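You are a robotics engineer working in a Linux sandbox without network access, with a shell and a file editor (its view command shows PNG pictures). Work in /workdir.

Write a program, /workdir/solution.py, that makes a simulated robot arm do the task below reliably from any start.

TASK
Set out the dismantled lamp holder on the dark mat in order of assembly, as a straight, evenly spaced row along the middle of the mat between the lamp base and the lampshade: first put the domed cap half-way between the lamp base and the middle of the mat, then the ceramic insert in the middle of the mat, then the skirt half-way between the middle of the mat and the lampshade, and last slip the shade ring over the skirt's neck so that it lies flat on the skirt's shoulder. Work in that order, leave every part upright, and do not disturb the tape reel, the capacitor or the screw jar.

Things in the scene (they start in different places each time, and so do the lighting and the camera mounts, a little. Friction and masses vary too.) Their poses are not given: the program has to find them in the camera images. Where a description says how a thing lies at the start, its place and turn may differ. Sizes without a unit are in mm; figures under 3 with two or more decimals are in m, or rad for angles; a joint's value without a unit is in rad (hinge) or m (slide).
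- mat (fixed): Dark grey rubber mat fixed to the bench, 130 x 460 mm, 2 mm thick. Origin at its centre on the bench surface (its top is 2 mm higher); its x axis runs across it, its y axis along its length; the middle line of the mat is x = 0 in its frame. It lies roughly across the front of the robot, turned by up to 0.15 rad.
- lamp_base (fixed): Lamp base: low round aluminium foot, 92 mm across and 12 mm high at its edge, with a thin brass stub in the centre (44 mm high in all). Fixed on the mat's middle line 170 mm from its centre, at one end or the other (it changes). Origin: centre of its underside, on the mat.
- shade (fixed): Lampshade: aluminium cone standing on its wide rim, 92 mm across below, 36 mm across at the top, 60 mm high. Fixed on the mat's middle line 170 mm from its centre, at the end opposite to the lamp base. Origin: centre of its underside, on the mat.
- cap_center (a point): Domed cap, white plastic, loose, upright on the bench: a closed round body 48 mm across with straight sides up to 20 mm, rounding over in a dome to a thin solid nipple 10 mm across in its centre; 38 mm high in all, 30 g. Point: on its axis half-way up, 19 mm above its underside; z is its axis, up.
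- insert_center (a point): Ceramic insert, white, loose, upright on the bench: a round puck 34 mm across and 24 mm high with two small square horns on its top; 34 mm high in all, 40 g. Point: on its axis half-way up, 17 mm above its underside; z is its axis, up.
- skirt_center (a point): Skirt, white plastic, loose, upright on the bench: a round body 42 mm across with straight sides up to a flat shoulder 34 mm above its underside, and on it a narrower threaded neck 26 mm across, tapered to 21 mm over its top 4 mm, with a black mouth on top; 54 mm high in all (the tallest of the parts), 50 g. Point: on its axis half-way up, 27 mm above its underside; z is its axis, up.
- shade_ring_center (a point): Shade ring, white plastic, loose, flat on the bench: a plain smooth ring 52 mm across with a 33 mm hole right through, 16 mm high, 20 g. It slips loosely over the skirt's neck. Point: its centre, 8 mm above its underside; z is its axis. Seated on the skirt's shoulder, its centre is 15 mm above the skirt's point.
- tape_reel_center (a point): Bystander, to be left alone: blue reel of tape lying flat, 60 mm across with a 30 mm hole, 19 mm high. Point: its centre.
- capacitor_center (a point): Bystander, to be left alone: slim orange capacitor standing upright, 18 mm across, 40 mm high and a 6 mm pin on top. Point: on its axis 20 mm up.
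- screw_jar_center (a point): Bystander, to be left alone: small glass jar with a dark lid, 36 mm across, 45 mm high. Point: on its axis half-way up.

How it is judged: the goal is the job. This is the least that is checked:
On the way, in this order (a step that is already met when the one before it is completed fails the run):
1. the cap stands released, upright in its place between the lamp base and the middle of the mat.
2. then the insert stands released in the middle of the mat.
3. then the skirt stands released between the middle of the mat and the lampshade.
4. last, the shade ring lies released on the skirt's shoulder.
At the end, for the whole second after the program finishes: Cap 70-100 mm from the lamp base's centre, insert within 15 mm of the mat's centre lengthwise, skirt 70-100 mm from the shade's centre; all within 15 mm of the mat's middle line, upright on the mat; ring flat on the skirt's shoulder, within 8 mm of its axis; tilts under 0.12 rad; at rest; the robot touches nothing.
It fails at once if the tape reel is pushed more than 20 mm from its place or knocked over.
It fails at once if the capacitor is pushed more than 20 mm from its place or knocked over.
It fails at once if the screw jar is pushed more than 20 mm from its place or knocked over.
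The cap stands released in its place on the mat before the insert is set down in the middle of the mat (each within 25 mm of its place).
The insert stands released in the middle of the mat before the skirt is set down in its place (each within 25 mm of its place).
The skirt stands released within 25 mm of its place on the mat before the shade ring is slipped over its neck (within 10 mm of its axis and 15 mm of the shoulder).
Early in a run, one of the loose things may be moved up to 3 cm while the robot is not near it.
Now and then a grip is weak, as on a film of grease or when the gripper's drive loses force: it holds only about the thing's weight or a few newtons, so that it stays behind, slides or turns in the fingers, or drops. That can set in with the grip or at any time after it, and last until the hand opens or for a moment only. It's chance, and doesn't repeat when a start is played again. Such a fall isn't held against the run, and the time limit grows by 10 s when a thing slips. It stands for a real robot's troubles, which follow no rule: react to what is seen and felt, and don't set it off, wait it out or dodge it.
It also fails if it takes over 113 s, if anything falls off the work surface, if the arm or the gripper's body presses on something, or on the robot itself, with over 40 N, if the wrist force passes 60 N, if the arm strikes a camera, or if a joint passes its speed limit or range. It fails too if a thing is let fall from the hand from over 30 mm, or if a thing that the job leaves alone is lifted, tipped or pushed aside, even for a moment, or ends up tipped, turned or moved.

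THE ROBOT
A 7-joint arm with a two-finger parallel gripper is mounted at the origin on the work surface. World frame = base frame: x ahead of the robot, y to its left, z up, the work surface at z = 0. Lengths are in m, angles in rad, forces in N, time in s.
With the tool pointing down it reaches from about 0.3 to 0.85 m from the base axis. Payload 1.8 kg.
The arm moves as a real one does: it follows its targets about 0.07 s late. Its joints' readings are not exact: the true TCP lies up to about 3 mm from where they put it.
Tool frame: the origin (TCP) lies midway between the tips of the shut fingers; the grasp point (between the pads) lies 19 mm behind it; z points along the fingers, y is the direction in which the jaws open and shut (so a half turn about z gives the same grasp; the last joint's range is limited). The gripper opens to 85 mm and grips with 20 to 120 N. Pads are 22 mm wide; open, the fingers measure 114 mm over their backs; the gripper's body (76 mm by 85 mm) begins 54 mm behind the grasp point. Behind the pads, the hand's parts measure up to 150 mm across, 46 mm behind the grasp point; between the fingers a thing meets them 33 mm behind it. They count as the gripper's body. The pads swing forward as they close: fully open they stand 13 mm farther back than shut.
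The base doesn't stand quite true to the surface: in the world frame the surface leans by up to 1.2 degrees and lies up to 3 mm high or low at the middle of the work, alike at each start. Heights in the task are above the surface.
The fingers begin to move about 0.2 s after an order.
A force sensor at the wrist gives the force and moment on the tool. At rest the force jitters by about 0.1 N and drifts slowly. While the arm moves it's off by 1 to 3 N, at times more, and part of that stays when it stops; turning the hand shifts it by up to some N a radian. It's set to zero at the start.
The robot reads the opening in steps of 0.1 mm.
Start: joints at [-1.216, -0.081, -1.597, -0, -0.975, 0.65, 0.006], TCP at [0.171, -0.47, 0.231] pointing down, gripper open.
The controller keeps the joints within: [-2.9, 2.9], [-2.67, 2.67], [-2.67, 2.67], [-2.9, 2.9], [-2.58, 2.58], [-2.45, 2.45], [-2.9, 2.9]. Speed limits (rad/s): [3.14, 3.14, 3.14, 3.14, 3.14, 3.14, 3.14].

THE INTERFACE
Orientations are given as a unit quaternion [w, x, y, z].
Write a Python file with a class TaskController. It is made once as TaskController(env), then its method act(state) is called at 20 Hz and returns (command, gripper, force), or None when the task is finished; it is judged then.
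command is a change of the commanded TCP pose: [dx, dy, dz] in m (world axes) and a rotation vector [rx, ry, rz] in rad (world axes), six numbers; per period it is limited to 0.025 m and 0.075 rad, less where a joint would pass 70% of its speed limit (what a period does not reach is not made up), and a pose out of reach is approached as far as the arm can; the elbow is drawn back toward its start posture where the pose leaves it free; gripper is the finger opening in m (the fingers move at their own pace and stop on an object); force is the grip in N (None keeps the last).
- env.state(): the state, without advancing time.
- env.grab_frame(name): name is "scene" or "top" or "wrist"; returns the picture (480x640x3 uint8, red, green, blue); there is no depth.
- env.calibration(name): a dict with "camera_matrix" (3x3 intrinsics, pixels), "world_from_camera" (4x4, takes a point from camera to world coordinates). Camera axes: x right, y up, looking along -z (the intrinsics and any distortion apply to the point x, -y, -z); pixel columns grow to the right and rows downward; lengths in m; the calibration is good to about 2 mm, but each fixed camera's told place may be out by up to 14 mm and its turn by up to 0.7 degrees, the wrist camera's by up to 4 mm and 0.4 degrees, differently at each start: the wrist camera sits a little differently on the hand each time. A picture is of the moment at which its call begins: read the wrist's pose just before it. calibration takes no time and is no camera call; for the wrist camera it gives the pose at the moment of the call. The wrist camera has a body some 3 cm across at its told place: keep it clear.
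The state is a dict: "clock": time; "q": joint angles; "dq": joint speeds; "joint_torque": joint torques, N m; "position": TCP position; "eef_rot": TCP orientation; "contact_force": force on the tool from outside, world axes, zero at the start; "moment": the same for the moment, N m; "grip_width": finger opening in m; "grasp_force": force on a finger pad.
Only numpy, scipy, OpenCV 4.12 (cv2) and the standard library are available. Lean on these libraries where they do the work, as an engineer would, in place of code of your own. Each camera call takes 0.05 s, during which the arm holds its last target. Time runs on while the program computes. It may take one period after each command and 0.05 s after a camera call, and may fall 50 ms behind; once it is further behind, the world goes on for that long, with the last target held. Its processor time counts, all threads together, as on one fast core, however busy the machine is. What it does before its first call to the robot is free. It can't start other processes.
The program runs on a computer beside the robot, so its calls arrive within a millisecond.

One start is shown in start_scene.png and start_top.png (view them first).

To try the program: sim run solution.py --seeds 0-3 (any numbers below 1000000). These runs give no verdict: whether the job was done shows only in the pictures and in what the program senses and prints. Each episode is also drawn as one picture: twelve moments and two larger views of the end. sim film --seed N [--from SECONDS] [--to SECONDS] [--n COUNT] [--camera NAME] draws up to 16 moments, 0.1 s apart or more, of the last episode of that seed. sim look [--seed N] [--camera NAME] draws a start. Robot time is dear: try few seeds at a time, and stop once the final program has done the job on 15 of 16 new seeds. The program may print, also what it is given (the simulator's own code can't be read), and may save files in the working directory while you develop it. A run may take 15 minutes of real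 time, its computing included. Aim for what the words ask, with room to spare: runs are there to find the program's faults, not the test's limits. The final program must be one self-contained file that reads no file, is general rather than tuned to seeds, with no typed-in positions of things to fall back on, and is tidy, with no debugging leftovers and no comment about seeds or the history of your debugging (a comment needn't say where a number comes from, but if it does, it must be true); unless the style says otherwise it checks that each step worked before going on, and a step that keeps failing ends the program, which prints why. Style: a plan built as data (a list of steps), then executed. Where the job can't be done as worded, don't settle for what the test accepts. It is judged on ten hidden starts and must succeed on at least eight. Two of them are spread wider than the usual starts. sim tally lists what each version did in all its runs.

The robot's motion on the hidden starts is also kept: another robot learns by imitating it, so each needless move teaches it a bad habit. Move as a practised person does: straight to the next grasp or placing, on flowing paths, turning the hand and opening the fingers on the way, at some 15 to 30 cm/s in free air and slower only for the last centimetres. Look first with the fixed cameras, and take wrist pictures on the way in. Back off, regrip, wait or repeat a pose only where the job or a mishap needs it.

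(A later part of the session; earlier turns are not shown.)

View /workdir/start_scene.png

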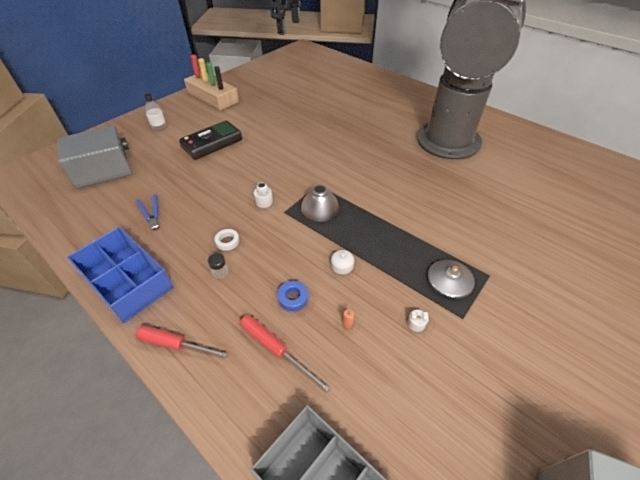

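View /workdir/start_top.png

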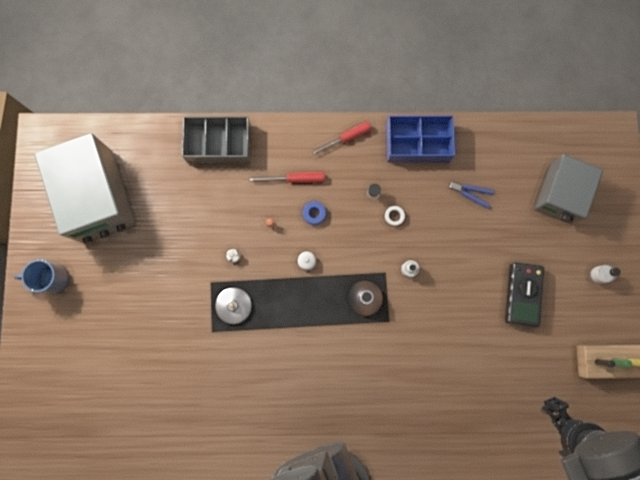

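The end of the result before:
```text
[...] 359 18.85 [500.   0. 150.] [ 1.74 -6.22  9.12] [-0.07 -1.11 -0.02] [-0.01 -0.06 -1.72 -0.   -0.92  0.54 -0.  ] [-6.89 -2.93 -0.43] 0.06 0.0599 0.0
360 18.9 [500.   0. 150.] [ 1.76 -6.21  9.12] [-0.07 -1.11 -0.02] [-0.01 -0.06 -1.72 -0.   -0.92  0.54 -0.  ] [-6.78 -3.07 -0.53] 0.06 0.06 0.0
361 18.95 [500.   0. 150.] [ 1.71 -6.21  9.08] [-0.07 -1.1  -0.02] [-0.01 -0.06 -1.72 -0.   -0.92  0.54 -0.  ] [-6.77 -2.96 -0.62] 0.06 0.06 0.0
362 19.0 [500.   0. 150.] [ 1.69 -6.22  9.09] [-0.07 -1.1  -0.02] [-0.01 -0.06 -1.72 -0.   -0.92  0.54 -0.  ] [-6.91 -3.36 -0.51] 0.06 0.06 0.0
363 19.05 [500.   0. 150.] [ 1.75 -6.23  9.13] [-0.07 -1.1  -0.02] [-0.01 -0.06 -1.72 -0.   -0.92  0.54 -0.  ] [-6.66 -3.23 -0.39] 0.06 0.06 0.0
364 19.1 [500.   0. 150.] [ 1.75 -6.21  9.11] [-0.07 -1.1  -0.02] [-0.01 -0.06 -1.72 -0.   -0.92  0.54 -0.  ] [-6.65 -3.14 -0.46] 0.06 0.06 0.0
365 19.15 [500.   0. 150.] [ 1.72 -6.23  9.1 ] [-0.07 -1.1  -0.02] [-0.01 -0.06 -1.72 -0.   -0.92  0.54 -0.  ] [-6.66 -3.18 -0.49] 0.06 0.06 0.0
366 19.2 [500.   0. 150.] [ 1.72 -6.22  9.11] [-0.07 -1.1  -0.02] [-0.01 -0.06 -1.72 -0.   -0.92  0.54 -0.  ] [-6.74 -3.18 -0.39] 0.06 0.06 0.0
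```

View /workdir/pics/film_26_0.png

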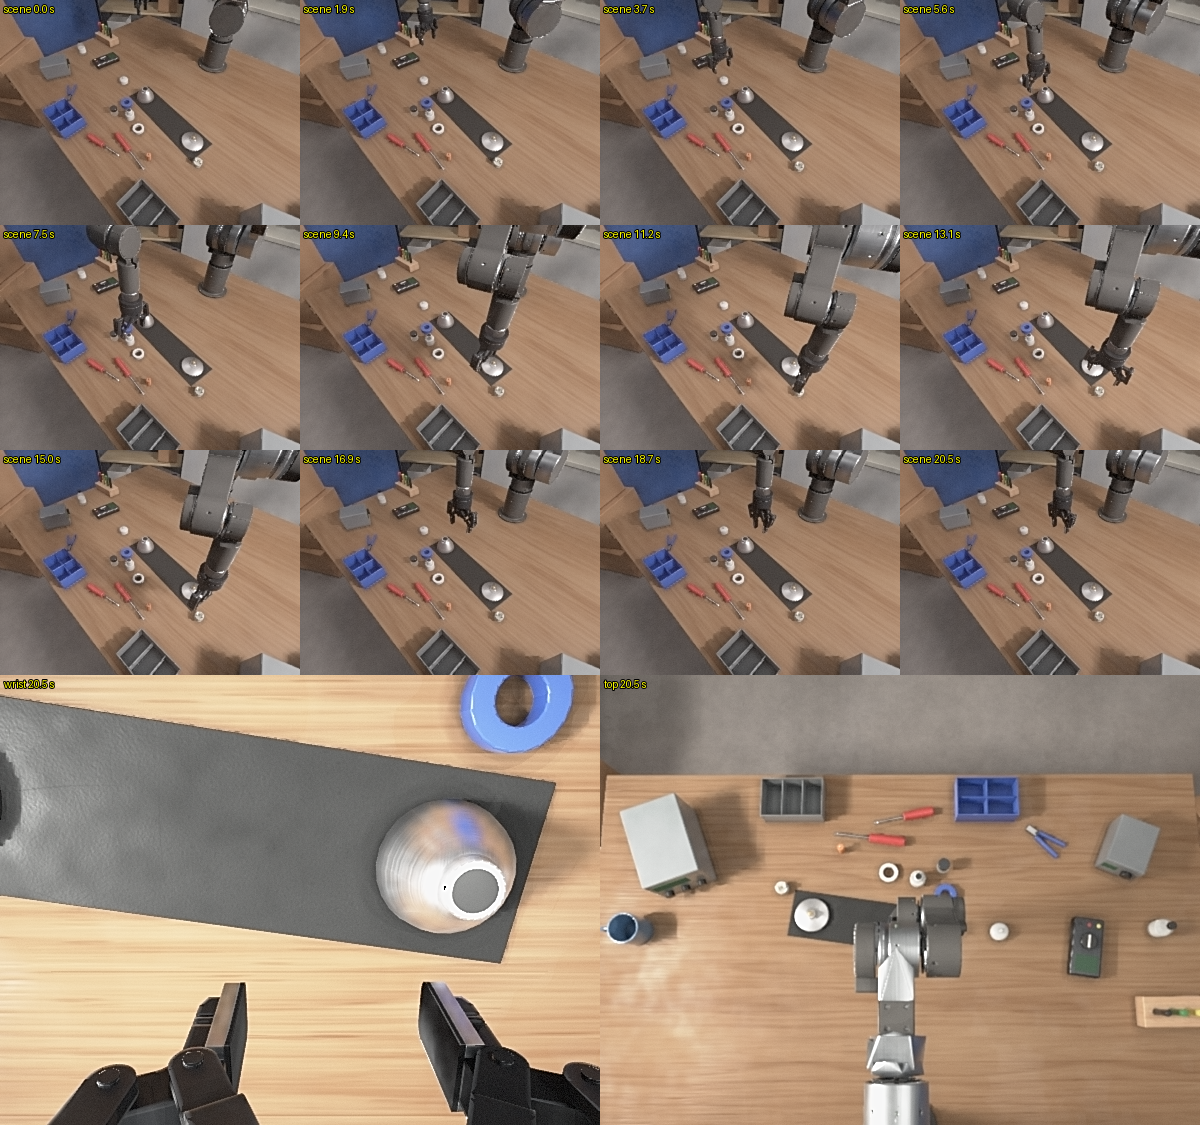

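```bash
cd /workdir; cat > vis.py <<'E'
"""Lay out a dismantled lamp holder in a row on the mat and seat its shade ring."""
from dataclasses import dataclass, field

import cv2
import numpy as np
from scipy.spatial.transform import Rotation

cv2.setNumThreads(1)

MM = 1e-3
UP = np.array([0.0, 0.0, 1.0])

# ---------------------------------------------------------------- the things


@dataclass(frozen=True)
class Shape:
    """A solid of revolution; lengths in m, heights from its underside."""
    colour: str
    sections: tuple      # convex pieces, each an array of (radius, height)
    hole: tuple = ()     # (radius, height) circles that bound what is not of its colour

    @property
    def radius(self):
        return max(s[:, 0].max() for s in self.sections)

    @property
    def height(self):
        return max(s[:, 1].max() for s in self.sections)


def shape(colour, *sections, hole=()):
    return Shape(colour, tuple(np.array(s) * MM for s in sections), tuple(np.array(hole) * MM))


SHAPES = {
    "cap": shape("white", [(24, 0), (24, 20), (22, 25), (17, 29), (5, 32)], [(5, 30), (5, 38)]),
    "insert": shape("white", [(17, 0), (17, 24)], [(6, 24), (6, 34)]),
    "skirt": shape("white", [(21, 0), (21, 34)], [(13, 34), (13, 50), (10.5, 54)], hole=[(9, 54)]),
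    "ring": shape("white", [(26, 0), (26, 16)], hole=[(16.5, 0), (16.5, 16)]),
    "reel": shape("blue", [(30, 0), (30, 19)], hole=[(15, 0), (15, 19)]),
    "capacitor": shape("orange", [(9, 0), (9, 40)], [(1, 40), (1, 46)]),
    "jar": shape("dark", [(18, 37), (18, 45)]),
}
MAT_HALF = np.array([65, 230]) * MM
MAT_THICKNESS = 2 * MM
LAMP_END = 170 * MM

CIRCLE = np.column_stack([f(np.linspace(0, 2 * np.pi, 40, endpoint=False)) for f in (np.cos, np.sin)])
PAD_HALF_WIDTH = 11 * MM
PAD_LENGTH = 38 * MM
FINGER_THICKNESS = 15 * MM


def pad_setback(opening):
    """How far the finger tips stand behind the TCP: 0 when shut, 13 mm when fully open."""
    link, shut = 57 * MM, -0.103
    return link * (np.sqrt(1 - shut ** 2) - np.sqrt(1 - (shut + opening / 2 / link) ** 2))


@dataclass
class Pose:
    p: np.ndarray
    R: np.ndarray = field(default_factory=lambda: np.eye(3))

    def apply(self, points):
        return np.asarray(points) @ self.R.T + self.p

    def __matmul__(self, other):
        return Pose(self.apply(other.p), self.R @ other.R)

    def inverse(self):
        return Pose(-self.p @ self.R, self.R.T)

    def nudged(self, twist):
        """Shifted and turned about its own origin, both along the world's axes."""
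        return Pose(self.p + twist[:3], Rotation.from_rotvec(twist[3:]).as_matrix() @ self.R)

    @property
    def tilt(self):
        return np.arccos(np.clip(self.R[2, 2], -1, 1))


def turn(axis, angle):
    return Rotation.from_euler(axis, angle).as_matrix()


# ---------------------------------------------------------------- pictures

def colour_strength(pixels, colour):
    """How strongly RGB pixels show a colour, on a scale like that of the pixels."""
    r, g, b = np.moveaxis(pixels.astype(np.float32), -1, 0)
    if colour == "white":
        return np.maximum(np.minimum(r, b) - np.abs(r - b), 0)
    if colour == "blue":
        return np.maximum(b - r, 0)
    if colour == "orange":
        return 3 * np.clip(np.minimum(r - g, 3 * (g - b)), 0, None)
    if colour == "dark":
        return np.maximum(255 - r - 2 * np.abs(r - b), 0)
    if colour == "grey":
        return 255 - 500 * np.abs(r - b) / (r + 10) - r / 3
    return 255 - r


class View:
    """A picture with the camera that took it."""

    def __init__(self, image, calibration):
        self.image = image
        self.K = np.asarray(calibration["camera_matrix"])
        T = np.asarray(calibration["world_from_camera"])
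        self.camera = Pose(T[:3, 3].copy(), T[:3, :3] * [1, -1, -1])
        self.free = np.ones(image.shape[:2], np.uint8)

    def project(self, points):
        q = (points - self.camera.p) @ self.camera.R @ self.K.T
        return q[..., :2] / np.maximum(q[..., 2:], 0.01)

    def on_level(self, pixels, z):
        """World points at height z seen at these pixels."""
        rays = np.insert(np.asarray(pixels, float), 2, 1, axis=-1) @ np.linalg.inv(self.K).T @ self.camera.R.T
        return self.camera.p + rays * (z - self.camera.p[2]) / rays[..., 2:]

    def scale(self, point):
        """Pixels per metre at a point."""
        return self.K[0, 0] / max((point - self.camera.p) @ self.camera.R[:, 2], 0.01)

    def sample(self, pixels):
        return cv2.remap(self.image, pixels.astype(np.float32), None, cv2.INTER_LINEAR,
                         borderMode=cv2.BORDER_REPLICATE)

    def shows(self, pixels):
        return cv2.remap(self.free, pixels.astype(np.float32), None, cv2.INTER_NEAREST) > 0

    def hide(self, points):
        hull = cv2.convexHull(self.project(points).round().astype(np.int32))
        cv2.fillConvexPoly(self.free, hull, 0)

    def hide_fingers(self, tool, opening):
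        y, tip = opening / 2, -pad_setback(opening)
        boxes = [(PAD_HALF_WIDTH + MM, (y - MM, y + FINGER_THICKNESS + MM), (tip + MM, tip - PAD_LENGTH)),
                 (15 * MM, (y - MM, y + 45 * MM), (tip - PAD_LENGTH + 8 * MM, -75 * MM))]
        for side in (-1, 1):
            for x, ys, zs in boxes:
                self.hide(tool.apply([(i * x, side * j, k) for i in (-1, 1) for j in ys for k in zs]))


def rings(profile):
    return np.vstack([np.column_stack([r * CIRCLE, np.full(len(CIRCLE), z)]) for r, z in profile])


def hull_of(view, points):
    """The points on the outline of a convex body, and their pixels."""
    pixels = view.project(points).astype(np.float32)
    order = cv2.convexHull(pixels, returnPoints=False).ravel()
    return points[order], pixels[order]


def inside(polygon, pixels):
    edges = np.roll(polygon, -1, axis=0) - polygon
    to = pixels[:, None] - polygon
    return (edges[:, 0] * to[..., 1] - edges[:, 1] * to[..., 0] > 0).all(axis=1)


def outline(view, solid, pose, spacing=5.0):
    """World points on a thing's outline, with image normals that point out of its colour."""
    bodies = [hull_of(view, pose.apply(rings(s))) for s in solid.sections]
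    holes = [hull_of(view, pose.apply(rings([c]))) for c in solid.hole]
    all_points, all_normals = [], []
    for group, sign in ((bodies, 1), (holes, -1)):
        for index, (points, pixels) in enumerate(group):
            edges = np.roll(pixels, -1, axis=0) - pixels
            lengths = np.linalg.norm(edges, axis=1) + 1e-9
            ends = np.cumsum(lengths)
            along = np.linspace(0, ends[-1], int(np.clip(ends[-1] / spacing, 16, 90)), endpoint=False)
            i = np.searchsorted(ends, along)
            share = (1 - (ends[i] - along) / lengths[i])[:, None]
            at = points[i] + share * (np.roll(points, -1, axis=0) - points)[i]
            normals = sign * edges[i, ::-1] * [1, -1] / lengths[i, None]
            keep = np.ones(len(at), bool)
            for other, (_, polygon) in enumerate(group):
                if other != index:
                    keep &= inside(polygon, view.project(at)) == (sign < 0)
            all_points.append(at[keep])
            all_normals.append(normals[keep])
    return np.vstack(all_points), np.vstack(all_normals)


def straight_edges(view, pose, edges, count):
    """Like outline, for edges given as (start, end, outward direction) in a pose's frame."""
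    edges = np.asarray(edges, float)
    share = np.linspace(0, 1, count)[:, None, None]
    points = pose.apply((edges[:, 0] + share * (edges[:, 1] - edges[:, 0])).reshape(-1, 3))
    pixels = view.project(points)
    along, out = (view.project(points + 1e-3 * np.tile(d, (count, 1)) @ pose.R.T) - pixels
                  for d in (edges[:, 1] - edges[:, 0], edges[:, 2]))
    normals = along[:, ::-1] * [1, -1] / (np.linalg.norm(along, axis=1, keepdims=True) + 1e-12)
    return points, normals * np.sign((normals * out).sum(axis=1, keepdims=True))


@dataclass
class Fit:
    pose: Pose
    information: np.ndarray
    support: float      # share of the visible outline that lies on an edge
    visible: float      # share of the outline that is in view


def fit_outline(view, colour, model, prior, information, reaches, start=None):
    """Move a model's outline onto the picture's edges (robust Gauss-Newton with a prior).

    model(pose) gives outline points and normals; reaches are the search ranges in pixels.
    """
    pose = start or prior
    for reach in reaches:
        points, normals = model(pose)
        pixels = view.project(points)
        steps = np.arange(-int(reach) - 2, int(reach) + 3)
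        lines = pixels[:, None] + steps[:, None] * normals[:, None]
        free = view.shows(lines)
        seen = free[:, len(steps) // 2]
        if seen.sum() < 8:
            return Fit(pose, information, 0.0, 0.0)
        strength = colour_strength(view.sample(lines), colour)
        drop = (strength[:, :-2] - strength[:, 2:]) * (free[:, :-2] & free[:, 2:])
        best = 1 + np.argmax(drop[:, 1:-1] * (1 - 0.5 * (steps[2:-2] / reach) ** 2), axis=1)
        before, peak, after = (drop[np.arange(len(drop)), best + k] for k in (-1, 0, 1))
        vertex = (before - after) / np.minimum(2 * (before - 2 * peak + after), -1e-6)
        offsets = steps[1:-1][best] + np.clip(vertex, -1, 1)
        found = seen & (peak > 22)

        depth = (points - view.camera.p) @ view.camera.R[:, 2]
        pull = np.column_stack([normals * view.K[0, 0], -(normals * (pixels - view.K[:2, 2])).sum(axis=1)])
        pull = pull @ view.camera.R.T / np.maximum(depth, 0.01)[:, None]
        J = np.hstack([pull, np.cross(points - pose.p, pull)])
        strayed = np.r_[pose.p - prior.p, Rotation.from_matrix(pose.R @ prior.R.T).as_rotvec()]
        twist = np.zeros(6)
        for width in np.geomspace(reach, max(reach / 5, 1.0), 5):
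            weights = found / (1 + ((offsets - J @ twist) / width) ** 2) ** 2 / 1.5 ** 2
            total = information + J.T @ (weights[:, None] * J)
            twist = np.linalg.solve(total, J.T @ (weights * offsets) - information @ strayed)
        pose = pose.nudged(twist)
    agree = found & (np.abs(offsets - J @ twist) < 1.8)
    return Fit(pose, total, agree.sum() / seen.sum(), seen.mean())


def spread(*sigmas):
    """The information matrix of independent errors."""
    return np.diag(1 / np.square(sigmas))


def match(view, solid, guess, reach):
    """Best place within reach of a guess for a thing's rendered picture: (score, pose)."""
    middle = guess.apply([0, 0, solid.height / 2])
    scale = view.scale(middle)
    step = max(1.0, scale * 1.6 * MM)
    centre = view.project(middle)
    bodies, holes = ([(hull_of(view, guess.apply(rings(s)))[1] - centre) / step for s in group]
                     for group in (solid.sections, [[c] for c in solid.hole]))
    half = np.ceil(np.abs(np.vstack(bodies)).max(axis=0) + 6 * MM * scale / step).astype(int)
    if half.max() > 80:
        return 0.0, guess
    fine = 4

    def draw(polygon):
        canvas = np.zeros(fine * (2 * half[::-1] + 1), np.uint8)
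        corners = (fine * (polygon + half + 0.5) - 0.5).round().astype(np.int32)
        return cv2.fillConvexPoly(canvas, corners, 1)

    template = np.max([draw(b) for b in bodies], axis=0)
    if holes:
        template -= np.min([template] + [draw(h) for h in holes], axis=0)
    template = cv2.resize(template.astype(np.float32), tuple(2 * half + 1), interpolation=cv2.INTER_AREA)
    template = cv2.GaussianBlur(template, (0, 0), 0.7 / step)

    travel = int(np.ceil(reach * scale / step))
    grid = np.dstack(np.meshgrid(*(np.arange(-h - travel, h + travel + 1) for h in half))) * step + centre
    strength, free = colour_strength(view.sample(grid), solid.colour), view.shows(grid)
    if not free.any():
        return 0.0, guess
    strength[~free] = np.median(strength[free][::7])
    template -= template.mean()
    contrast = cv2.matchTemplate(strength, template, cv2.TM_CCORR) / (template ** 2).sum()
    scores = cv2.matchTemplate(strength, template, cv2.TM_CCOEFF_NORMED) * np.clip(contrast / 50, 0, 1)
    _, score, _, best = cv2.minMaxLoc(scores)
    shift = view.on_level(centre + (np.array(best) - travel) * step, middle[2]) - middle
    return score, Pose(guess.p + shift, guess.R)


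def pad_edges(opening):
    """The edges of both pads that the wrist camera sees against the bench, in the tool frame."""
    tip, x = -pad_setback(opening), PAD_HALF_WIDTH
    return [edge for side in (-1, 1) for y in [side * opening / 2] for edge in (
        [(-x, y, tip - 6 * MM), (-x, y, tip - 28 * MM), (-1, 0, 0)],
        [(-x / 2, y, tip), (x / 2, y, tip), (0, 0, 1)])]


def mat_edges():
    x, y = MAT_HALF
    return ([[(s * x, a * y, 0), (s * x, (a + 0.46) * y, 0), (s, 0, 0)]
             for s in (-1, 1) for a in (-0.98, -0.48, 0.02, 0.52)]
            + [[(-0.9 * x, s * y, 0), (0.9 * x, s * y, 0), (0, s, 0)] for s in (-1, 1)])


WORK_AREA = np.array([[0.25, -0.5], [0.85, 0.5]])


def plan_view(view, z, cell):
    """The work area at height z as a picture (rows along x), and each cell's world point."""
    xs, ys = (np.arange(lo, hi, cell) for lo, hi in WORK_AREA.T)
    points = np.dstack([*np.meshgrid(xs, ys, indexing="ij"), np.full((len(xs), len(ys)), z)])
    return view.sample(view.project(points)), points


def find_mat(view):
    """The pose of the mat's top, its y axis pointing at the lamp base; None if it is not seen."""
    cell = 6 * MM
    picture, points = plan_view(view, MAT_THICKNESS, cell)
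    grey = colour_strength(picture, "grey")
    half = np.array([24, 44])
    offsets = np.dstack(np.meshgrid(*(np.arange(-h, h + 1) * cell for h in half), indexing="ij"))
    candidates = []
    for angle in np.linspace(-0.36, 0.36, 19):
        template = (np.abs(offsets @ turn("z", angle)[:2, :2]) < MAT_HALF).all(axis=2)
        padded = cv2.copyMakeBorder(grey, half[0], half[0], 0, 0, cv2.BORDER_REPLICATE)
        scores = cv2.matchTemplate(padded, template.astype(np.float32), cv2.TM_CCOEFF_NORMED)
        _, score, _, (col, row) = cv2.minMaxLoc(scores)
        candidates.append((score, Pose(points[row, col + half[1]], turn("z", angle))))
    guess = max(candidates, key=lambda c: c[0])[1]
    fit = fit_outline(view, "grey", lambda pose: straight_edges(view, pose, mat_edges(), 14), guess,
                      spread(0.02, 0.02, 1e-5, 1e-5, 1e-5, 0.1), (6, 3, 3))
    if fit.support < 0.5:
        return None
    # The flat foot mirrors the lights; the shade's cone mirrors the bench and has a dark mouth.
    disc = rings([(r * MM, 10 * MM) for r in (8, 16, 24, 32)])[None]
    shine = [colour_strength(view.sample(view.project(fit.pose.apply(disc + [0, s * LAMP_END, 0]))), "white").mean()
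             for s in (1, -1)]
    return Pose(fit.pose.p, fit.pose.R @ turn("z", 0 if shine[0] > shine[1] else np.pi)), shine, fit.support


def search(view, solid, R=np.eye(3)):
    """Matches of a thing all over the work area, the best first."""
    tile = 0.2
    centres = [np.arange(lo + tile / 2, hi, tile) for lo, hi in WORK_AREA.T]
    found = [match(view, solid, Pose(np.array([x, y, 0.0]), R), tile / 2) for x in centres[0] for y in centres[1]]
    found.sort(key=lambda m: -m[0])
    return sorted((match(view, solid, pose, 6 * MM) for _, pose in found[:4]), key=lambda m: -m[0])
E
cat > t1.py <<'E'
import pickle,time,numpy as np,cv2
from vis import *
np.set_printoptions(precision=2,suppress=True,linewidth=190)
ims=[]
for i in range(24):
    d=pickle.load(open(f'data/s{i}.pkl','rb')); v=View(*d['top']); t=time.process_time()
    mat,sh,sup=find_mat(v); t1=time.process_time()
    o=cv2.resize(v.image,None,fx=1,fy=1); s=''
    for k,S in SHAPES.items():
        m=search(v,S); sec=max([a for a,p in m if np.linalg.norm(p.p-m[0][1].p)>0.02]+[0])
        s+=f' {k} {m[0][0]:.2f}/{sec:.2f}'
        cv2.putText(o,k[:3],tuple((v.project(m[0][1].p)+[8,-6]).astype(int)),0,0.4,(0,255,0))
    cv2.putText(o,'B',tuple(v.project(mat.apply([0,.12,0])).astype(int)),0,0.4,(0,255,0))
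    t2=time.process_time()
    w=View(*d['wrist']); st=d['state']; tool=Pose(st['position'],Rotation.from_quat(st['eef_rot'],scalar_first=True).as_matrix())
    f=fit_outline(w,'black',lambda p:straight_edges(w,p,pad_edges(st['grip_width']),15),tool,spread(.005,.005,.005,1e-5,1e-5,1e-5),(22,10,4,3))
    print(i,np.array(sh),f'{sup:.2f}',s,f'{t1-t:.2f} {t2-t1:.2f}',(f.pose.p-tool.p)@tool.R*1e3,round(f.support,2))
    ims.append(o[130:380,130:510])
cv2.imwrite('pics/m.png',np.vstack([np.hstack(ims[i:i+4]) for i in range(0,24,4)])[...,::-1])
E
OMP_NUM_THREADS=1 python3 t1.py
```

View /workdir/pics/m.png

```text
0 [199.12 117.24] 0.88  cap 0.97/0.87 insert 0.95/0.80 skirt 0.92/0.88 ring 0.97/0.54 reel 0.93/0.16 capacitor 0.91/0.74 jar 0.89/0.73 0.02 0.11 [-2.87 -0.06 -2.07] 1.0
1 [104.56 167.15] 0.59  cap 0.95/0.84 insert 0.94/0.85 skirt 0.85/0.82 ring 0.97/0.45 reel 0.90/0.31 capacitor 0.92/0.73 jar 0.93/0.67 0.01 0.11 [-2.47 -4.   -1.89] 0.98
2 [ 91.89 155.1 ] 0.69  cap 0.96/0.88 insert 0.94/0.82 skirt 0.93/0.83 ring 0.95/0.48 reel 0.92/0.14 capacitor 0.94/0.59 jar 0.93/0.69 0.01 0.11 [-3.93 -0.79 -1.22] 0.98
3 [103.64 175.15] 0.59  cap 0.96/0.87 insert 0.94/0.84 skirt 0.94/0.87 ring 0.96/0.51 reel 0.90/0.09 capacitor 0.93/0.75 jar 0.96/0.74 0.02 0.17 [-0.46 -1.18 -2.97] 0.98
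4 [168.93  91.35] 0.89  cap 0.95/0.82 insert 0.93/0.85 skirt 0.87/0.85 ring 0.97/0.48 reel 0.90/0.29 capacitor 0.95/0.42 jar 0.92/0.76 0.02 0.17 [-0.2  -1.25  1.89] 0.97
5 [ 79.34 139.84] 0.83  cap 0.95/0.82 insert 0.92/0.85 skirt 0.85/0.85 ring 0.96/0.48 reel 0.91/0.28 capacitor 0.93/0.51 jar 0.87/0.81 0.02 0.16 [ 1.55 -0.42  0.48] 0.95
6 [ 92.85 156.67] 0.64  cap 0.96/0.86 insert 0.95/0.83 skirt 0.93/0.88 ring 0.95/0.47 reel 0.88/0.11 capacitor 0.93/0.38 jar 0.95/0.81 0.02 0.17 [-0.91 -0.16 -4.05] 1.0
7 [195.74 102.9 ] 0.87  cap 0.95/0.84 insert 0.95/0.85 skirt 0.92/0.84 ring 0.95/0.47 reel 0.92/0.26 capacitor 0.91/0.80 jar 0.95/0.79 0.02 0.17 [-0.96 -2.41 -2.25] 0.98
8 [181.91  95.88] 0.80  cap 0.94/0.86 insert 0.97/0.84 skirt 0.90/0.85 ring 0.97/0.49 reel 0.91/0.13 capacitor 0.95/0.62 jar 0.95/0.77 0.01 0.11 [-2.1  -2.8  -2.22] 0.98
9 [150.4   79.87] 0.90  cap 0.94/0.81 insert 0.92/0.87 skirt 0.80/0.79 ring 0.96/0.50 reel 0.88/0.08 capacitor 0.92/0.49 jar 0.94/0.84 0.02 0.14 [-0.9   0.28 -2.34] 0.98
10 [161.46  89.96] 0.86  cap 0.93/0.83 insert 0.96/0.87 skirt 0.85/0.83 ring 0.98/0.46 reel 0.91/0.30 capacitor 0.95/0.56 jar 0.93/0.75 0.01 0.14 [-3.2  -3.84  0.73] 0.98
11 [161.02  91.58] 0.61  cap 0.96/0.69 insert 0.93/0.83 skirt 0.90/0.82 ring 0.97/0.46 reel 0.91/0.36 capacitor 0.92/0.57 jar 0.92/0.70 0.01 0.11 [-4.2  -0.25 -0.39] 0.98
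12 [179.06  85.69] 0.57  cap 0.95/0.85 insert 0.90/0.86 skirt 0.85/0.82 ring 0.97/0.50 reel 0.88/0.18 capacitor 0.88/0.45 jar 0.93/0.80 0.01 0.11 [ 0.41 -1.66 -3.64] 0.98
13 [100.02 180.36] 0.79  cap 0.96/0.86 insert 0.95/0.83 skirt 0.85/0.84 ring 0.97/0.52 reel 0.91/0.10 capacitor 0.83/0.51 jar 0.92/0.81 0.01 0.20 [-1.1   0.65 -3.12] 0.98
14 [ 83.01 149.54] 0.77  cap 0.97/0.85 insert 0.95/0.81 skirt 0.89/0.80 ring 0.95/0.46 reel 0.91/0.21 capacitor 0.92/0.49 jar 0.88/0.77 0.02 0.21 [-2.61 -0.39 -1.91] 1.0
15 [160.86  81.88] 0.67  cap 0.94/0.84 insert 0.92/0.86 skirt 0.87/0.81 ring 0.94/0.48 reel 0.89/0.18 capacitor 0.90/0.41 jar 0.90/0.69 0.02 0.11 [-0.35 -4.96 -3.65] 0.98
16 [176.91  99.11] 0.86  cap 0.97/0.85 insert 0.95/0.84 skirt 0.87/0.86 ring 0.96/0.52 reel 0.91/0.32 capacitor 0.91/0.83 jar 0.89/0.78 0.01 0.11 [-3.02 -2.03 -3.56] 1.0
17 [176.06 106.61] 0.82  cap 0.95/0.82 insert 0.95/0.85 skirt 0.88/0.81 ring 0.98/0.48 reel 0.92/0.28 capacitor 0.91/0.47 jar 0.93/0.80 0.01 0.11 [ 1.22 -2.09 -3.75] 0.97
18 [ 94.42 178.68] 0.79  cap 0.95/0.81 insert 0.92/0.85 skirt 0.83/0.83 ring 0.97/0.44 reel 0.91/0.28 capacitor 0.88/0.42 jar 0.89/0.79 0.01 0.11 [-3.26 -0.8  -4.19] 1.0
19 [198.99  98.93] 0.86  cap 0.95/0.67 insert 0.91/0.85 skirt 0.90/0.88 ring 0.95/0.48 reel 0.88/0.09 capacitor 0.90/0.52 jar 0.90/0.77 0.01 0.13 [-2.24 -3.44 -1.24] 0.98
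20 [ 93.63 144.48] 0.65  cap 0.96/0.83 insert 0.94/0.82 skirt 0.87/0.87 ring 0.97/0.44 reel 0.93/0.15 capacitor 0.93/0.40 jar 0.95/0.75 0.01 0.13 [-0.57 -1.11 -2.87] 0.98
21 [ 74.4  138.11] 0.79  cap 0.96/0.85 insert 0.95/0.84 skirt 0.90/0.88 ring 0.96/0.48 reel 0.76/0.09 capacitor 0.94/0.68 jar 0.89/0.79 0.01 0.11 [ 0.34 -1.24 -2.18] 0.98
22 [112.43 193.4 ] 0.58  cap 0.97/0.90 insert 0.98/0.00 skirt 0.95/0.85 ring 0.96/0.54 reel 0.92/0.28 capacitor 0.85/0.84 jar 0.93/0.76 0.01 0.11 [-2.45 -0.82 -0.03] 0.98
23 [105.42 166.32] 0.88  cap 0.95/0.84 insert 0.96/0.00 skirt 0.91/0.86 ring 0.97/0.45 reel 0.91/0.35 capacitor 0.95/0.50 jar 0.89/0.71 0.01 0.11 [-1.81 -1.04 -4.61] 1.0
```

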